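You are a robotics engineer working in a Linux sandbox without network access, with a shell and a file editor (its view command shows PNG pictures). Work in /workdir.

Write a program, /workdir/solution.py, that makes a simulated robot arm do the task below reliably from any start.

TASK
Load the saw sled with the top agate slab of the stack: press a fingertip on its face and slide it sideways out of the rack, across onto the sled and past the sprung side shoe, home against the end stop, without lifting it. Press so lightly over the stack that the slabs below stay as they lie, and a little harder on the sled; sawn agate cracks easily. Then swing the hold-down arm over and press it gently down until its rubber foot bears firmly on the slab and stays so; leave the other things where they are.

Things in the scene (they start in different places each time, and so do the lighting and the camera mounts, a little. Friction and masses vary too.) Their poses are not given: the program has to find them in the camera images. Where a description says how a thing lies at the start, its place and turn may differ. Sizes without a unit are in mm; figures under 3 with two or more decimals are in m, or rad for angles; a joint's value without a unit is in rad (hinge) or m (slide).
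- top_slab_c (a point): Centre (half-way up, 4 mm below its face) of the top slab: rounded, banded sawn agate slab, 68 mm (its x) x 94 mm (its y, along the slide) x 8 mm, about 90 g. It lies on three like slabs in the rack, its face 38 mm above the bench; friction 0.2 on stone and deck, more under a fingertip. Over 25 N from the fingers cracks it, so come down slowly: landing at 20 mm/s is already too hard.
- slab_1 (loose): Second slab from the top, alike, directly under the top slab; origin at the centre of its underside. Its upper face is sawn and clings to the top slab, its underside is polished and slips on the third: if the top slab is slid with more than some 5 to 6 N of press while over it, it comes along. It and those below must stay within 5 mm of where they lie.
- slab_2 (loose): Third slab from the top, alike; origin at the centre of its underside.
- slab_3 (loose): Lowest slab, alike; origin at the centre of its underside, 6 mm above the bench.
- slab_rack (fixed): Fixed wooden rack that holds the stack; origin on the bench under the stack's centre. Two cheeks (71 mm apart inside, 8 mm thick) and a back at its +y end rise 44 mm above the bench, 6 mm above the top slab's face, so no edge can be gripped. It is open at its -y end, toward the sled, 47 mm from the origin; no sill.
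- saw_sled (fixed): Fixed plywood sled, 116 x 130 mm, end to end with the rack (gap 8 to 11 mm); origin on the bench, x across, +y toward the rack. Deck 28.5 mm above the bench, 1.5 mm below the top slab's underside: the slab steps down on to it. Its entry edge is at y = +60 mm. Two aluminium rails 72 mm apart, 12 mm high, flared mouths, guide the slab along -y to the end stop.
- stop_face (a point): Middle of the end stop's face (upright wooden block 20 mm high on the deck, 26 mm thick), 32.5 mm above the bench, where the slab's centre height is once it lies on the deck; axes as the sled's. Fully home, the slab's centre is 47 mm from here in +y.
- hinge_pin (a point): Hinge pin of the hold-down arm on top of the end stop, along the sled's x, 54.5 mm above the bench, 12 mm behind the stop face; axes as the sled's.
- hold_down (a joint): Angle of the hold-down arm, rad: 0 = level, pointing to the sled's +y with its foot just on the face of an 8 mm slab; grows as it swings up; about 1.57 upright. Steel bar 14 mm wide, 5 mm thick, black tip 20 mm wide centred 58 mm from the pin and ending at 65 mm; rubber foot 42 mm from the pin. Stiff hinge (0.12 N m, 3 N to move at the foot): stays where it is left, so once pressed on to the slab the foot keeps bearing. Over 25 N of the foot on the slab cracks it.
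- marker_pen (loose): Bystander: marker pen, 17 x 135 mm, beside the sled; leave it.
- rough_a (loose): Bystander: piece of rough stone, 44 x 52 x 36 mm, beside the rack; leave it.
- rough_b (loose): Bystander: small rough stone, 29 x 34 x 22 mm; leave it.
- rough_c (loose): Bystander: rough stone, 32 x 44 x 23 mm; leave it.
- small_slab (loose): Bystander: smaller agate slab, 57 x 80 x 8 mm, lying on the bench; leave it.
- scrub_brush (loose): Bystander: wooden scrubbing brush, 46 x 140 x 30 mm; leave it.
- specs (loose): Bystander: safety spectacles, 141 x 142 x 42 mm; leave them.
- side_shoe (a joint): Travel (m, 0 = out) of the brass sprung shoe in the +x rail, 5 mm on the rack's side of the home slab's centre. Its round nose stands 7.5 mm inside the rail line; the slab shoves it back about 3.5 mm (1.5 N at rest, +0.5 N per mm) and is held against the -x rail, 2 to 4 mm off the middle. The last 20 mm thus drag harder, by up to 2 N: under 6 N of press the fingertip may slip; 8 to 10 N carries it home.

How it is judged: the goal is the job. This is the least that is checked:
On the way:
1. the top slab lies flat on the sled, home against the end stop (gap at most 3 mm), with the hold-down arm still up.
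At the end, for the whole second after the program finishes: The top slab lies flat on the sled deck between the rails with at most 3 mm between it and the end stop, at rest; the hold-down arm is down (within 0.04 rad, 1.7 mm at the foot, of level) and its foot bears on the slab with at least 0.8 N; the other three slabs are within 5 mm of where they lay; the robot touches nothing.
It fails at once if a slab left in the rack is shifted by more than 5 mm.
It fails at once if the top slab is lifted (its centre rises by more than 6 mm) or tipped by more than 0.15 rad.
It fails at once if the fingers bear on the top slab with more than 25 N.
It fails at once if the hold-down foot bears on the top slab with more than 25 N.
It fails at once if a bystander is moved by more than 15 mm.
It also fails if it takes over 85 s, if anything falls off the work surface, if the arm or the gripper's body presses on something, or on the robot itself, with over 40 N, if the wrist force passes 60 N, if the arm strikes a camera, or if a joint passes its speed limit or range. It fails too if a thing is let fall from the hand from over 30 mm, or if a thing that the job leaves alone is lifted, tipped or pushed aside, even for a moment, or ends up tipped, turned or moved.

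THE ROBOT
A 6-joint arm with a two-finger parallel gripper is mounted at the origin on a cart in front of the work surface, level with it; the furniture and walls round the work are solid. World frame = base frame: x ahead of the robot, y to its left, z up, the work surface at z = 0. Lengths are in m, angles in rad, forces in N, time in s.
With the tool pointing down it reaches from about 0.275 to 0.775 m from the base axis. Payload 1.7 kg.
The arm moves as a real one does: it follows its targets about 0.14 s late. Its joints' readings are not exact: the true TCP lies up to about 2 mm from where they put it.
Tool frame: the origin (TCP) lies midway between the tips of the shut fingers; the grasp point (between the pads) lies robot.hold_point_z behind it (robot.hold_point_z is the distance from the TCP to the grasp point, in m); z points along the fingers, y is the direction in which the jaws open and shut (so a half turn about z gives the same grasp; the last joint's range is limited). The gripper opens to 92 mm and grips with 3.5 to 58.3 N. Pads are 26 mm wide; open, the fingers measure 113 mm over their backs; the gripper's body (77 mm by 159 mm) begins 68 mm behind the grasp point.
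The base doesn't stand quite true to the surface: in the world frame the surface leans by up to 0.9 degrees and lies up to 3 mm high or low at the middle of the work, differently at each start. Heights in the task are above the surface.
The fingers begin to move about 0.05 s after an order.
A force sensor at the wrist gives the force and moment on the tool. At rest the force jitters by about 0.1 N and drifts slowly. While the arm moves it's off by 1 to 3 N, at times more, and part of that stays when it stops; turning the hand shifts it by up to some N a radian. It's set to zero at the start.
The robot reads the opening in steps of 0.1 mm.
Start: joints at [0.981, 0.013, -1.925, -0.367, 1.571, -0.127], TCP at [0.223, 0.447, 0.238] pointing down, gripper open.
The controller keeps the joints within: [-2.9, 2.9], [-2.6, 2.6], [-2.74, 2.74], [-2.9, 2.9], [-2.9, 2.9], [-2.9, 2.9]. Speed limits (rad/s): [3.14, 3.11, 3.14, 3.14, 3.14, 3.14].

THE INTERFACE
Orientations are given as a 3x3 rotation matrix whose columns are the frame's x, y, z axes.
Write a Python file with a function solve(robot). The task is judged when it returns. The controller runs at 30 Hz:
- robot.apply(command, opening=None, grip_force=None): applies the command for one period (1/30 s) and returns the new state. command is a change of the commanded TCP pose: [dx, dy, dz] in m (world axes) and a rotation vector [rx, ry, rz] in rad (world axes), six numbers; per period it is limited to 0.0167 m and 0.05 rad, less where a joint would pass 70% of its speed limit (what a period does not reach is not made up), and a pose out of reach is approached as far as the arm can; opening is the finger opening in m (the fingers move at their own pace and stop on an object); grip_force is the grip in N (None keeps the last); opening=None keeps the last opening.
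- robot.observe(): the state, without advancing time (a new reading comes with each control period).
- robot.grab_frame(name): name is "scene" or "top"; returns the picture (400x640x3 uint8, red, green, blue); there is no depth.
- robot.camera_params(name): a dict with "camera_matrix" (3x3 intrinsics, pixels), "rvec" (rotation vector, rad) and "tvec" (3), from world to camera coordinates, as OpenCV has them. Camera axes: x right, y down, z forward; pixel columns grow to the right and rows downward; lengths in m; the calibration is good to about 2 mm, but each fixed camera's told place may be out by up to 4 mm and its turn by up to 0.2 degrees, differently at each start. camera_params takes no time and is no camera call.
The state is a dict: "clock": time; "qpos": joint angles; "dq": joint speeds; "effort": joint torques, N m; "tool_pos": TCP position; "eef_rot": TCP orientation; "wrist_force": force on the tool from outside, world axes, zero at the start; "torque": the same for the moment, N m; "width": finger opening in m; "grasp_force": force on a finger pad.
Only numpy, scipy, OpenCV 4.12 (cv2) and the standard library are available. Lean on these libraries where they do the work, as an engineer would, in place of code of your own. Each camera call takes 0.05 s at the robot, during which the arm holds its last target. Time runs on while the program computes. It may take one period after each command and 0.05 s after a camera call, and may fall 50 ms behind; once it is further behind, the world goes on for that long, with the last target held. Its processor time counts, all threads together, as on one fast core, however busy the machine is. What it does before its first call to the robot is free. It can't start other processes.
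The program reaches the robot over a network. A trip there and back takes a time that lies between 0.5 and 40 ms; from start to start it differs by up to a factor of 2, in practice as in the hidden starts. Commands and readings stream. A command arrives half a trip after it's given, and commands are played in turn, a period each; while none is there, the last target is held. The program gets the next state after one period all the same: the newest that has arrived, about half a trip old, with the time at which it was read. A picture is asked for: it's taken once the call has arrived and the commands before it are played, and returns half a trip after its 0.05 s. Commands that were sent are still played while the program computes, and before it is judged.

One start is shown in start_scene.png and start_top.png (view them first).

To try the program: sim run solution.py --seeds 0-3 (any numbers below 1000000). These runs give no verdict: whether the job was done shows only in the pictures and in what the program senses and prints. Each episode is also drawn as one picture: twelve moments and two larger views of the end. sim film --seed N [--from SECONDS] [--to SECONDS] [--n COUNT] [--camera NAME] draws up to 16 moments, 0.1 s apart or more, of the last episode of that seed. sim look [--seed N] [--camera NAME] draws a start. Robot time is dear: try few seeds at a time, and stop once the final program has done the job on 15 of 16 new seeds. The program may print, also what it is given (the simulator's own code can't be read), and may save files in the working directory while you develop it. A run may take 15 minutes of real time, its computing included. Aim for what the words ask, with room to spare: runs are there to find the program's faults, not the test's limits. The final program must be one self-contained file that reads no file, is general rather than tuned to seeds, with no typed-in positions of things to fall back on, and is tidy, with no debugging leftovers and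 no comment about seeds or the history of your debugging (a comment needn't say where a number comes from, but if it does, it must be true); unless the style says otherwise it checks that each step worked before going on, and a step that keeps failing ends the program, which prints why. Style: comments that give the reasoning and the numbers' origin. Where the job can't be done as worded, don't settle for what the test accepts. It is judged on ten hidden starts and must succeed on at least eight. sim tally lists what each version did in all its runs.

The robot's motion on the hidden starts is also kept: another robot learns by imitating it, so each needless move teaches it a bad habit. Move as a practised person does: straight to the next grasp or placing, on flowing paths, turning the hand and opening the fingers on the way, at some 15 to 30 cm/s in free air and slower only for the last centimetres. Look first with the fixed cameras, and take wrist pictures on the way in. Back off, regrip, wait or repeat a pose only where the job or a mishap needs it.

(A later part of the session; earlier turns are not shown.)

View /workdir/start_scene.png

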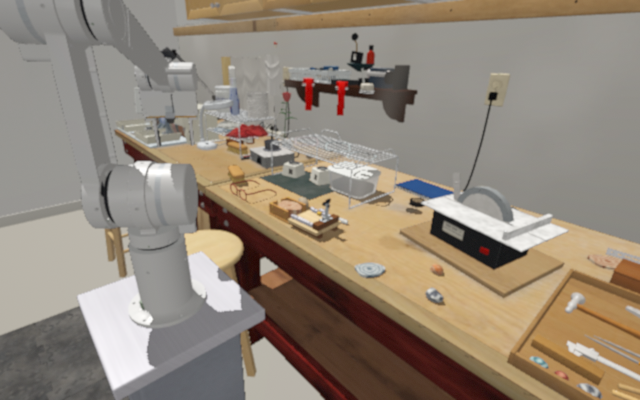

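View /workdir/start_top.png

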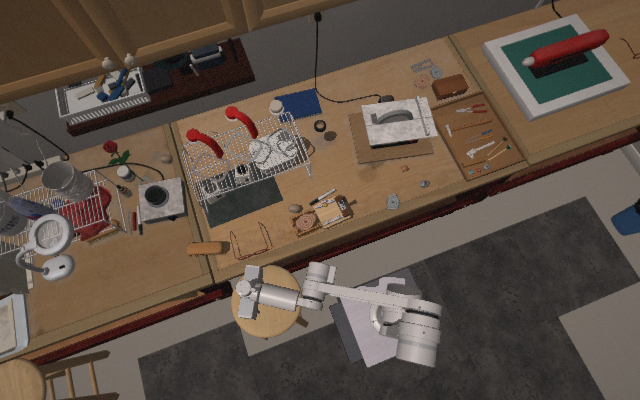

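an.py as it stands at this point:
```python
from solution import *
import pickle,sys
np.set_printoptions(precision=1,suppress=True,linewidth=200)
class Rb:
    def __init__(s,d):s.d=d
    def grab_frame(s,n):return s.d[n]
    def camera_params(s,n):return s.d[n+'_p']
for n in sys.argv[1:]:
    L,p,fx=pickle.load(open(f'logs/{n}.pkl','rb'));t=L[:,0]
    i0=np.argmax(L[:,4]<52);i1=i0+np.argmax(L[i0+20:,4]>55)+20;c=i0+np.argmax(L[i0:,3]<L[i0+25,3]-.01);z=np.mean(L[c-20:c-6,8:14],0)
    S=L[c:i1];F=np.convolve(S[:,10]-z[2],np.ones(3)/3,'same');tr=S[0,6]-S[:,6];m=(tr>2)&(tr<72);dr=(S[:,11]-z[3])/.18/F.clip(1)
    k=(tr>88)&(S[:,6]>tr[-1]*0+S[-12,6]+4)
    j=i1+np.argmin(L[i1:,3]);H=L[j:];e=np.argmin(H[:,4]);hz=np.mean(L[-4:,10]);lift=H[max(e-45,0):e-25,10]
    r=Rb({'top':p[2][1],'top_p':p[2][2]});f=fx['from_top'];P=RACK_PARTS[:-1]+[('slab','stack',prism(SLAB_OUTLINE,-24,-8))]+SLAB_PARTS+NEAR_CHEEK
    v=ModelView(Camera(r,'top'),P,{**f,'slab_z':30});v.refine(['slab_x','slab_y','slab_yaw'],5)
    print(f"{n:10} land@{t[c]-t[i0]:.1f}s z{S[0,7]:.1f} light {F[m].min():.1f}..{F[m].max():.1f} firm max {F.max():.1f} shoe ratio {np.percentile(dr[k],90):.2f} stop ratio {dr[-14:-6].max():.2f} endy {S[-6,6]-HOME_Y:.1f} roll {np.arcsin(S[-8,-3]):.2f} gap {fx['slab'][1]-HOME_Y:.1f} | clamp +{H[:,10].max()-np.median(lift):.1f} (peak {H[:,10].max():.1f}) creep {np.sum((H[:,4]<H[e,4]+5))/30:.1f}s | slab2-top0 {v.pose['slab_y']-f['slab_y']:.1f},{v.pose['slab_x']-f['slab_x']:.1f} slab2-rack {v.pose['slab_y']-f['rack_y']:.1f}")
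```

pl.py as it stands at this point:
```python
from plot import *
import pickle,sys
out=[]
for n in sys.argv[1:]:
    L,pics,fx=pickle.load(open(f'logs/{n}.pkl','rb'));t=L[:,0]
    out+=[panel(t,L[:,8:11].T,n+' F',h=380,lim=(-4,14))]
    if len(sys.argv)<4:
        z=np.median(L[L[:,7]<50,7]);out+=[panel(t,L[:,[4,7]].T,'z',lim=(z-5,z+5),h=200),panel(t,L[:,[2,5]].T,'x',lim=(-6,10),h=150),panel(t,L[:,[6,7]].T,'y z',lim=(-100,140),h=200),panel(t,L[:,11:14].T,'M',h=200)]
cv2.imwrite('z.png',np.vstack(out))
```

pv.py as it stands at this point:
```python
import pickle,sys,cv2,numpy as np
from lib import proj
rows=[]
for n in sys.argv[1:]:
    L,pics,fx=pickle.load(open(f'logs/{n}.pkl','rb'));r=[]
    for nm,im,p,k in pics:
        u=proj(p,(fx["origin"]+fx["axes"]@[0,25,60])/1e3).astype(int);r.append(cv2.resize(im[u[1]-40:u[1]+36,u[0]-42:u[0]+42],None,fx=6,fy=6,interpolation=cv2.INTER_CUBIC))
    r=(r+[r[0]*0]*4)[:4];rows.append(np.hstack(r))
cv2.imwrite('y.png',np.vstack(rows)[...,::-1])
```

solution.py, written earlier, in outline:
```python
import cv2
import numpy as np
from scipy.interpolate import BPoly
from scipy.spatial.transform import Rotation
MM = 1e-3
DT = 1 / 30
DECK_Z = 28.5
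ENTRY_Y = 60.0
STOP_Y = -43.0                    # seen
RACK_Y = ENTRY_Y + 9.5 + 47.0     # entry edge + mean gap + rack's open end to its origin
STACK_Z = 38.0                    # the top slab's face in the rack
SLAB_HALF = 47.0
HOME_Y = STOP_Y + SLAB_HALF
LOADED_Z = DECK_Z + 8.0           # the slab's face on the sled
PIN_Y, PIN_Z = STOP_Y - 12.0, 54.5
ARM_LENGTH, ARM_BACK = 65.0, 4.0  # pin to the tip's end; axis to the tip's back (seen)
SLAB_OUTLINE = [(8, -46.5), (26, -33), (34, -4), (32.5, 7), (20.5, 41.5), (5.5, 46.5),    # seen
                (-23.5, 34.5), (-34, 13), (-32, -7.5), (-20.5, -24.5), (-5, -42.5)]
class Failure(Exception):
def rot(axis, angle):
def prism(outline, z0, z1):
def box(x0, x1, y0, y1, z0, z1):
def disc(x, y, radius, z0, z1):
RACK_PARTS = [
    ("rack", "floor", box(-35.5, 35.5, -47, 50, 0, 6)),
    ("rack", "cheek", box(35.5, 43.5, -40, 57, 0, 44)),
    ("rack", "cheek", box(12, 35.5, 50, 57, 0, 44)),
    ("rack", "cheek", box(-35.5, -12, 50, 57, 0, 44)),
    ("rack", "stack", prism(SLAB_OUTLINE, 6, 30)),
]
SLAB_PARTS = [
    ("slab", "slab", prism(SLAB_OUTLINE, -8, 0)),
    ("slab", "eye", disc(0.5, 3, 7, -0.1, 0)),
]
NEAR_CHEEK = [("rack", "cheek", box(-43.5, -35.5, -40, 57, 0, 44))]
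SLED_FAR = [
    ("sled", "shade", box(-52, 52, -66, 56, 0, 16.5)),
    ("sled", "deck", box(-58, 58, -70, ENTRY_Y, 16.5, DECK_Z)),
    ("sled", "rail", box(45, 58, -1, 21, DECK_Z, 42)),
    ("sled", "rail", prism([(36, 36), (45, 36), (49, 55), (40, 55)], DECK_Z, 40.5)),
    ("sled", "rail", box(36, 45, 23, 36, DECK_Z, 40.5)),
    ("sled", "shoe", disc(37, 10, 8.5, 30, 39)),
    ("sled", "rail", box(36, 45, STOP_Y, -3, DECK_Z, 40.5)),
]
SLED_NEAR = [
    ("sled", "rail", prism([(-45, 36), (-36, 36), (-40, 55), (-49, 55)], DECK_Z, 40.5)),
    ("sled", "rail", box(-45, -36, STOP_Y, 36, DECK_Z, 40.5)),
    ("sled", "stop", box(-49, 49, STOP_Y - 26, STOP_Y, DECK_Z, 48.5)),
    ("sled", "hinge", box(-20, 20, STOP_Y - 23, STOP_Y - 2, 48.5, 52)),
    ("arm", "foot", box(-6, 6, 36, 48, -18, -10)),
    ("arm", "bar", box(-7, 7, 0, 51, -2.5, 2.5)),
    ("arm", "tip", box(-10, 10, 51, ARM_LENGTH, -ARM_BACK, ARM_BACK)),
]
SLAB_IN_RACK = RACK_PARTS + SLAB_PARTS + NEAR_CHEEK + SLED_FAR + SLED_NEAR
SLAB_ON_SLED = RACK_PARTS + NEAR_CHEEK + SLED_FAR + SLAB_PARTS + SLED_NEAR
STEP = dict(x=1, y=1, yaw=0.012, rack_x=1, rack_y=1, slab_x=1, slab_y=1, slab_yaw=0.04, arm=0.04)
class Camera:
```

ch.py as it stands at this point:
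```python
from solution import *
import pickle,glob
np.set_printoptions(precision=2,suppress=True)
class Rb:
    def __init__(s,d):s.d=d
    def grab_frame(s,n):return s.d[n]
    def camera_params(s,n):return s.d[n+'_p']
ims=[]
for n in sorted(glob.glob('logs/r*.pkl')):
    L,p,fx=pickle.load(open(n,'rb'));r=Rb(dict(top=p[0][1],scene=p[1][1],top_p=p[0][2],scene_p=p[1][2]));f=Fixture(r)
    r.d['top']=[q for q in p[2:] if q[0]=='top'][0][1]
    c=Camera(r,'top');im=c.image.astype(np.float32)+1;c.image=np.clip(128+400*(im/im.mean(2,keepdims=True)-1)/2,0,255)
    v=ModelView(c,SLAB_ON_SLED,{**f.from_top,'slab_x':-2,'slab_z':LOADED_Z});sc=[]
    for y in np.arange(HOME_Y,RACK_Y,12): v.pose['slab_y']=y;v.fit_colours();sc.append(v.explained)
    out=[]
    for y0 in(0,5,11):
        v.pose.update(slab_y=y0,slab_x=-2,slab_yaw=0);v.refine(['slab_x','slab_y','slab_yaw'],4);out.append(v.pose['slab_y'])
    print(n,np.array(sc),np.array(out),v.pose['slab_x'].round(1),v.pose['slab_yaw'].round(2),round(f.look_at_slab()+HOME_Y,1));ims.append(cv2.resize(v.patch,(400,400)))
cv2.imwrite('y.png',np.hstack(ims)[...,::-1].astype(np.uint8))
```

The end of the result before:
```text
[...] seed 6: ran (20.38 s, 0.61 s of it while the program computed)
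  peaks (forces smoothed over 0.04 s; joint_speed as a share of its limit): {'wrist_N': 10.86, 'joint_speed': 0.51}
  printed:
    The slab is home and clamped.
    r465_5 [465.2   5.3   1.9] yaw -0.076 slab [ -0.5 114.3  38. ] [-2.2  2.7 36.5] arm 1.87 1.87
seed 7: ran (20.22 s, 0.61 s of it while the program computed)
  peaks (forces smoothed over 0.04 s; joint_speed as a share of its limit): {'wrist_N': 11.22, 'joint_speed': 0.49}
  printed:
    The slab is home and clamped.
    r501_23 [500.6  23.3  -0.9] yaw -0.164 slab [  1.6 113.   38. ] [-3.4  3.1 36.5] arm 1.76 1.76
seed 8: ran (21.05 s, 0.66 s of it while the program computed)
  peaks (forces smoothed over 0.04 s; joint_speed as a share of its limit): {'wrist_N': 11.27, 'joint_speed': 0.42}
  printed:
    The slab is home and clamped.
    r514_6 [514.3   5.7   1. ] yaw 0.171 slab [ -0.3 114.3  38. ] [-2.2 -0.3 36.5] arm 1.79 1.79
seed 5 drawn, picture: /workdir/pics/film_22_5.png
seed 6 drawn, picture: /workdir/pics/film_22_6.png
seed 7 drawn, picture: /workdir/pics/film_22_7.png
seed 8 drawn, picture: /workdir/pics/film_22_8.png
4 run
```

```bash
cd /workdir; N="r460_46 r465_5 r501_23 r514_6"; python3 an.py $N; python3 pl.py $N; python3 pv.py $N
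```

View /workdir/z.png

View /workdir/y.png

View /workdir/pics/film_22_5.png

```text
r460_46    land@2.3s z42.1 light 1.3..3.9 firm max 10.3 shoe ratio 0.51 stop ratio 0.55 endy -5.2 roll 0.36 gap -3.9 | clamp +6.8 (peak 8.6) creep 2.2s | slab2-top0 0.6,-0.8 slab2-rack -0.7
r465_5     land@1.7s z44.3 light 1.2..4.4 firm max 10.5 shoe ratio 0.41 stop ratio 0.52 endy -3.8 roll 0.32 gap -1.3 | clamp +6.2 (peak 8.3) creep 2.2s | slab2-top0 0.8,-1.5 slab2-rack -1.2
r501_23    land@1.5s z45.1 light 1.1..4.0 firm max 10.7 shoe ratio 0.40 stop ratio 0.50 endy -6.5 roll 0.34 gap -0.9 | clamp +5.8 (peak 7.6) creep 2.2s | slab2-top0 1.4,1.5 slab2-rack -0.8
r514_6     land@2.4s z42.1 light 1.1..3.7 firm max 10.3 shoe ratio 0.46 stop ratio 0.53 endy -5.7 roll 0.31 gap -4.3 | clamp +5.7 (peak 7.7) creep 2.2s | slab2-top0 0.8,-1.3 slab2-rack -1.6
```

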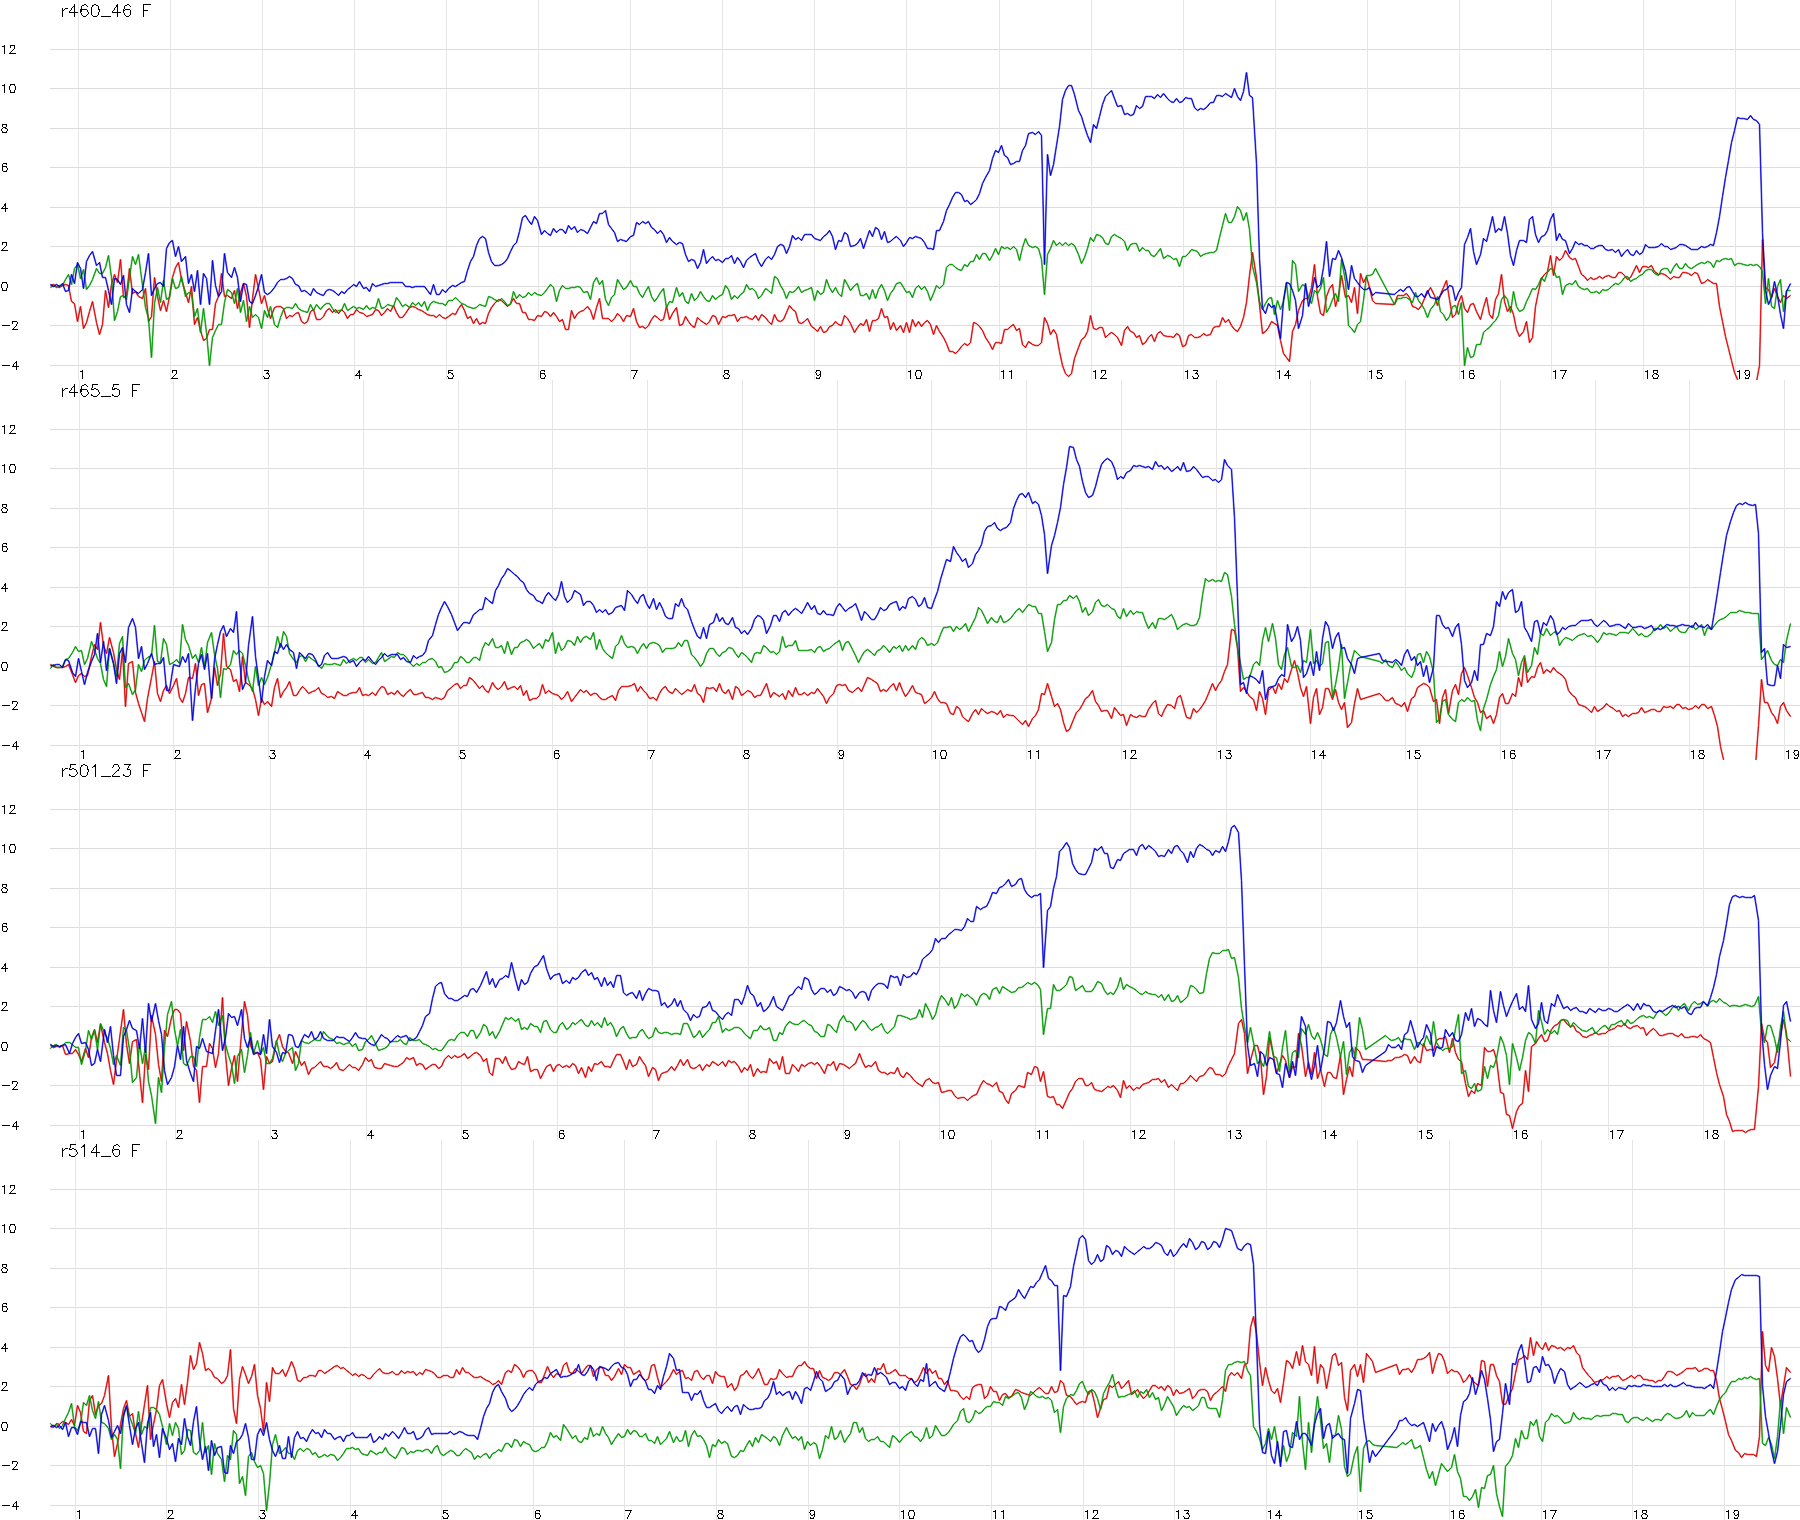

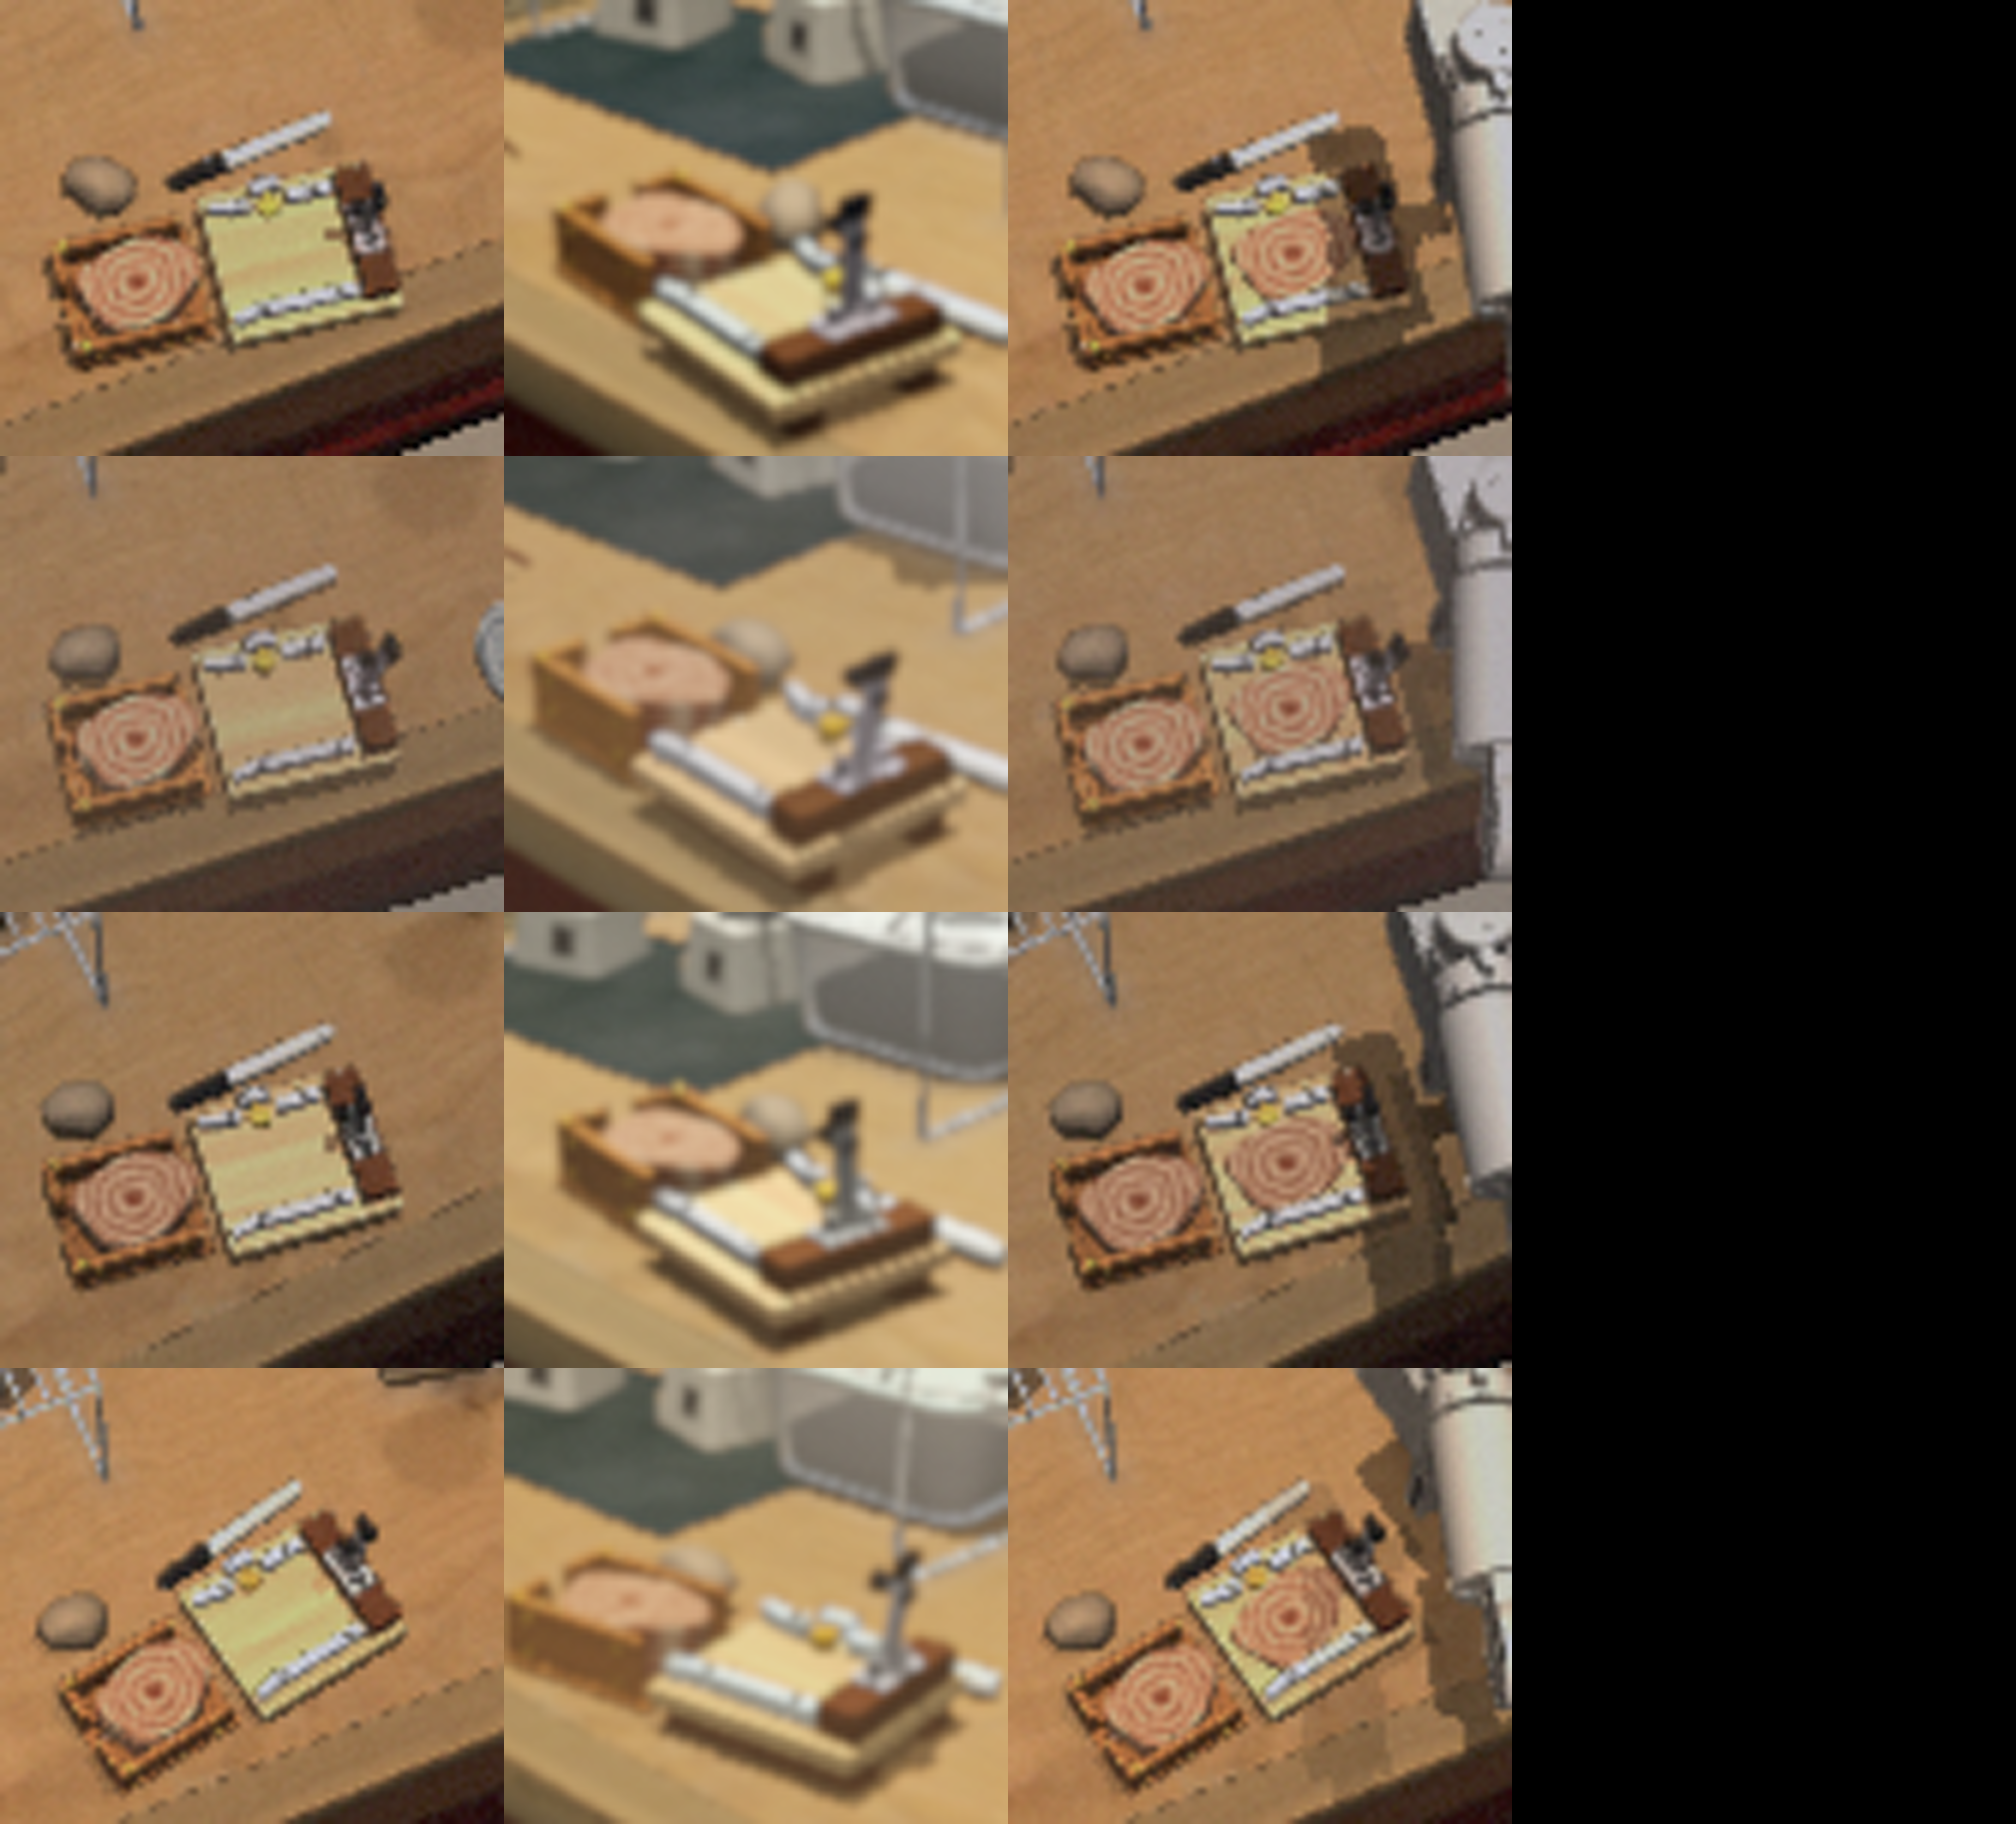

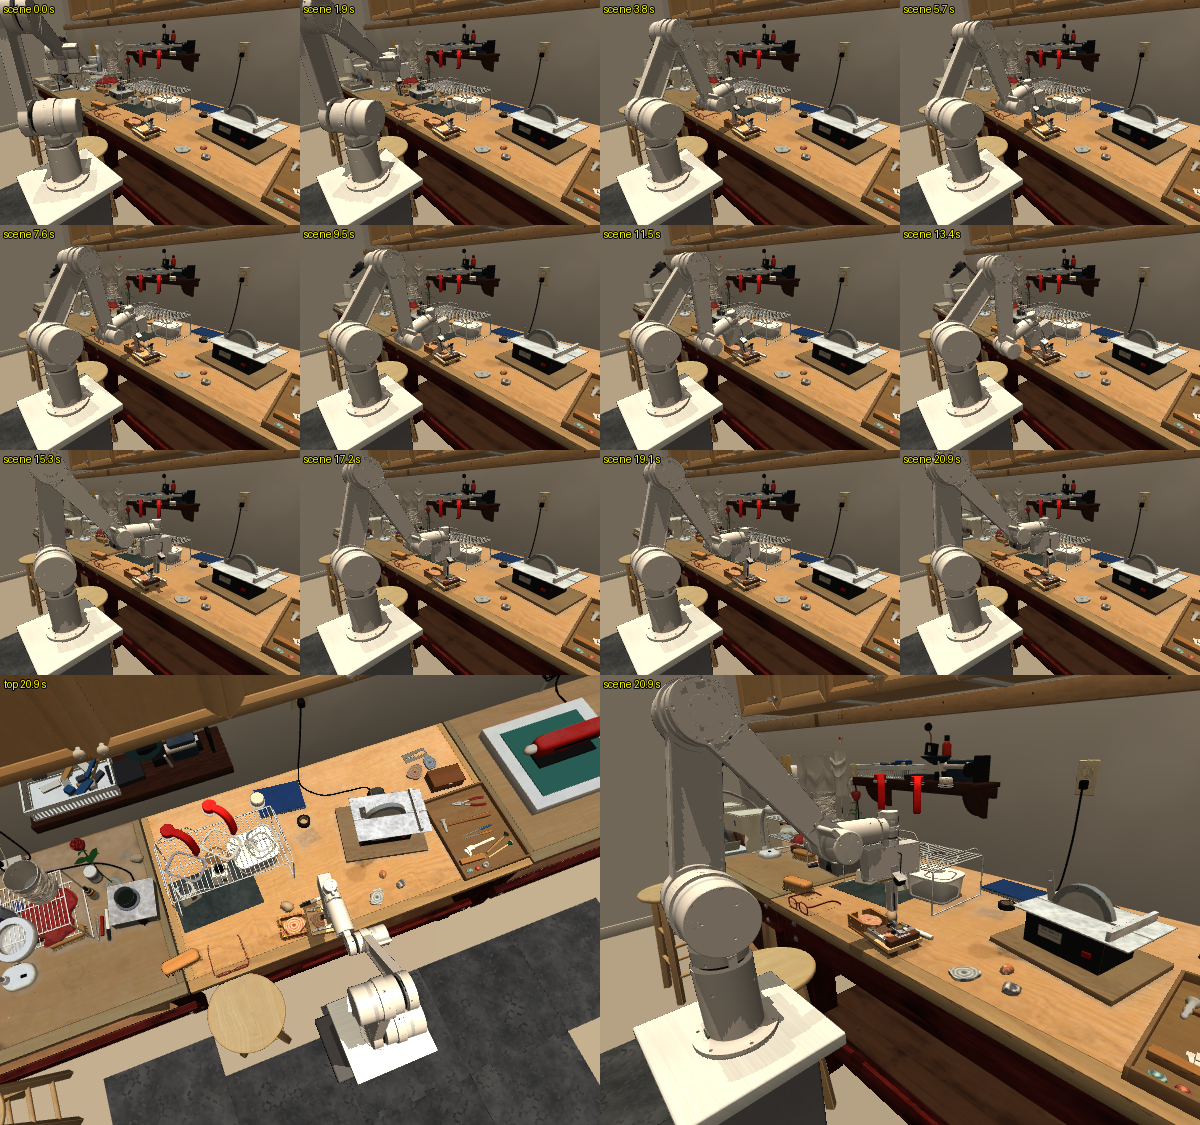

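```bash
cd /workdir; cat > ch.py <<'E'
from solution import *
import pickle,glob
np.set_printoptions(precision=1,suppress=True)
class Rb:
    def __init__(s,d):s.d=d
    def grab_frame(s,n):return s.d[n]
    def camera_params(s,n):return s.d[n+'_p']
def eye(v):
    p=v.pose;g=np.arange(-12,12.1,.25);X,Y=np.meshgrid(g+p['slab_x']+.5,g+p['slab_y']+3)
    u=(v.camera.project(np.dstack([X,Y,X*0+p['slab_z']])@rot('z',p['yaw']).T+[p['x'],p['y'],0])-v.corner).astype(np.float32)
    red=cv2.remap(v.patch[...,0]-v.patch[...,1:].mean(2),u[...,0],u[...,1],cv2.INTER_CUBIC);w=np.maximum(red-(red.max()+np.median(red))/2,0)
    return np.array([(w*X).sum(),(w*Y).sum()])/w.sum()
for n in sorted(glob.glob('logs/r*.pkl')):
    L,p,fx=pickle.load(open(n,'rb'));r=Rb(dict(top=p[0][1],scene=p[1][1],top_p=p[0][2],scene_p=p[1][2]));f=Fixture(r)
    e0=eye(ModelView(Camera(r,'top'),SLAB_IN_RACK,f.from_top))-f.slab[:2]
    r.d['top']=[q for q in p[2:] if q[0]=='top'][0][1];gap=f.look_at_slab()
    v=ModelView(Camera(r,'top'),SLAB_ON_SLED,{**f.from_top,'slab_x':f.slab[0],'slab_y':f.slab[1],'slab_z':LOADED_Z})
    print(n,round(gap,1),e0,eye(v)-[0,HOME_Y])
E
OMP_NUM_THREADS=1 python3 ch.py
```

```text
logs/r460_46.pkl -3.9 [-0.3  2. ] [-1.6  2.3]
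logs/r465_5.pkl -1.3 [0.  2.9] [-1.7  2.4]
logs/r480_-61.pkl -0.9 [-0.1  2.3] [-1.9  2.3]
logs/r497_16.pkl -0.8 [-0.4  2.8] [-1.3  2.9]
logs/r498_-23.pkl -0.9 [0.2 2.6] [-1.9  1.9]
logs/r501_23.pkl -0.9 [-0.4  2.9] [-2.3  2.7]
logs/r505_-7.pkl -1.9 [-0.3  3.4] [-1.   1.4]
logs/r507_-73.pkl -1.0 [0.1 2.3] [-1.5  1.7]
logs/r514_6.pkl -4.3 [0.5 2.8] [-1.3  1.6]
```

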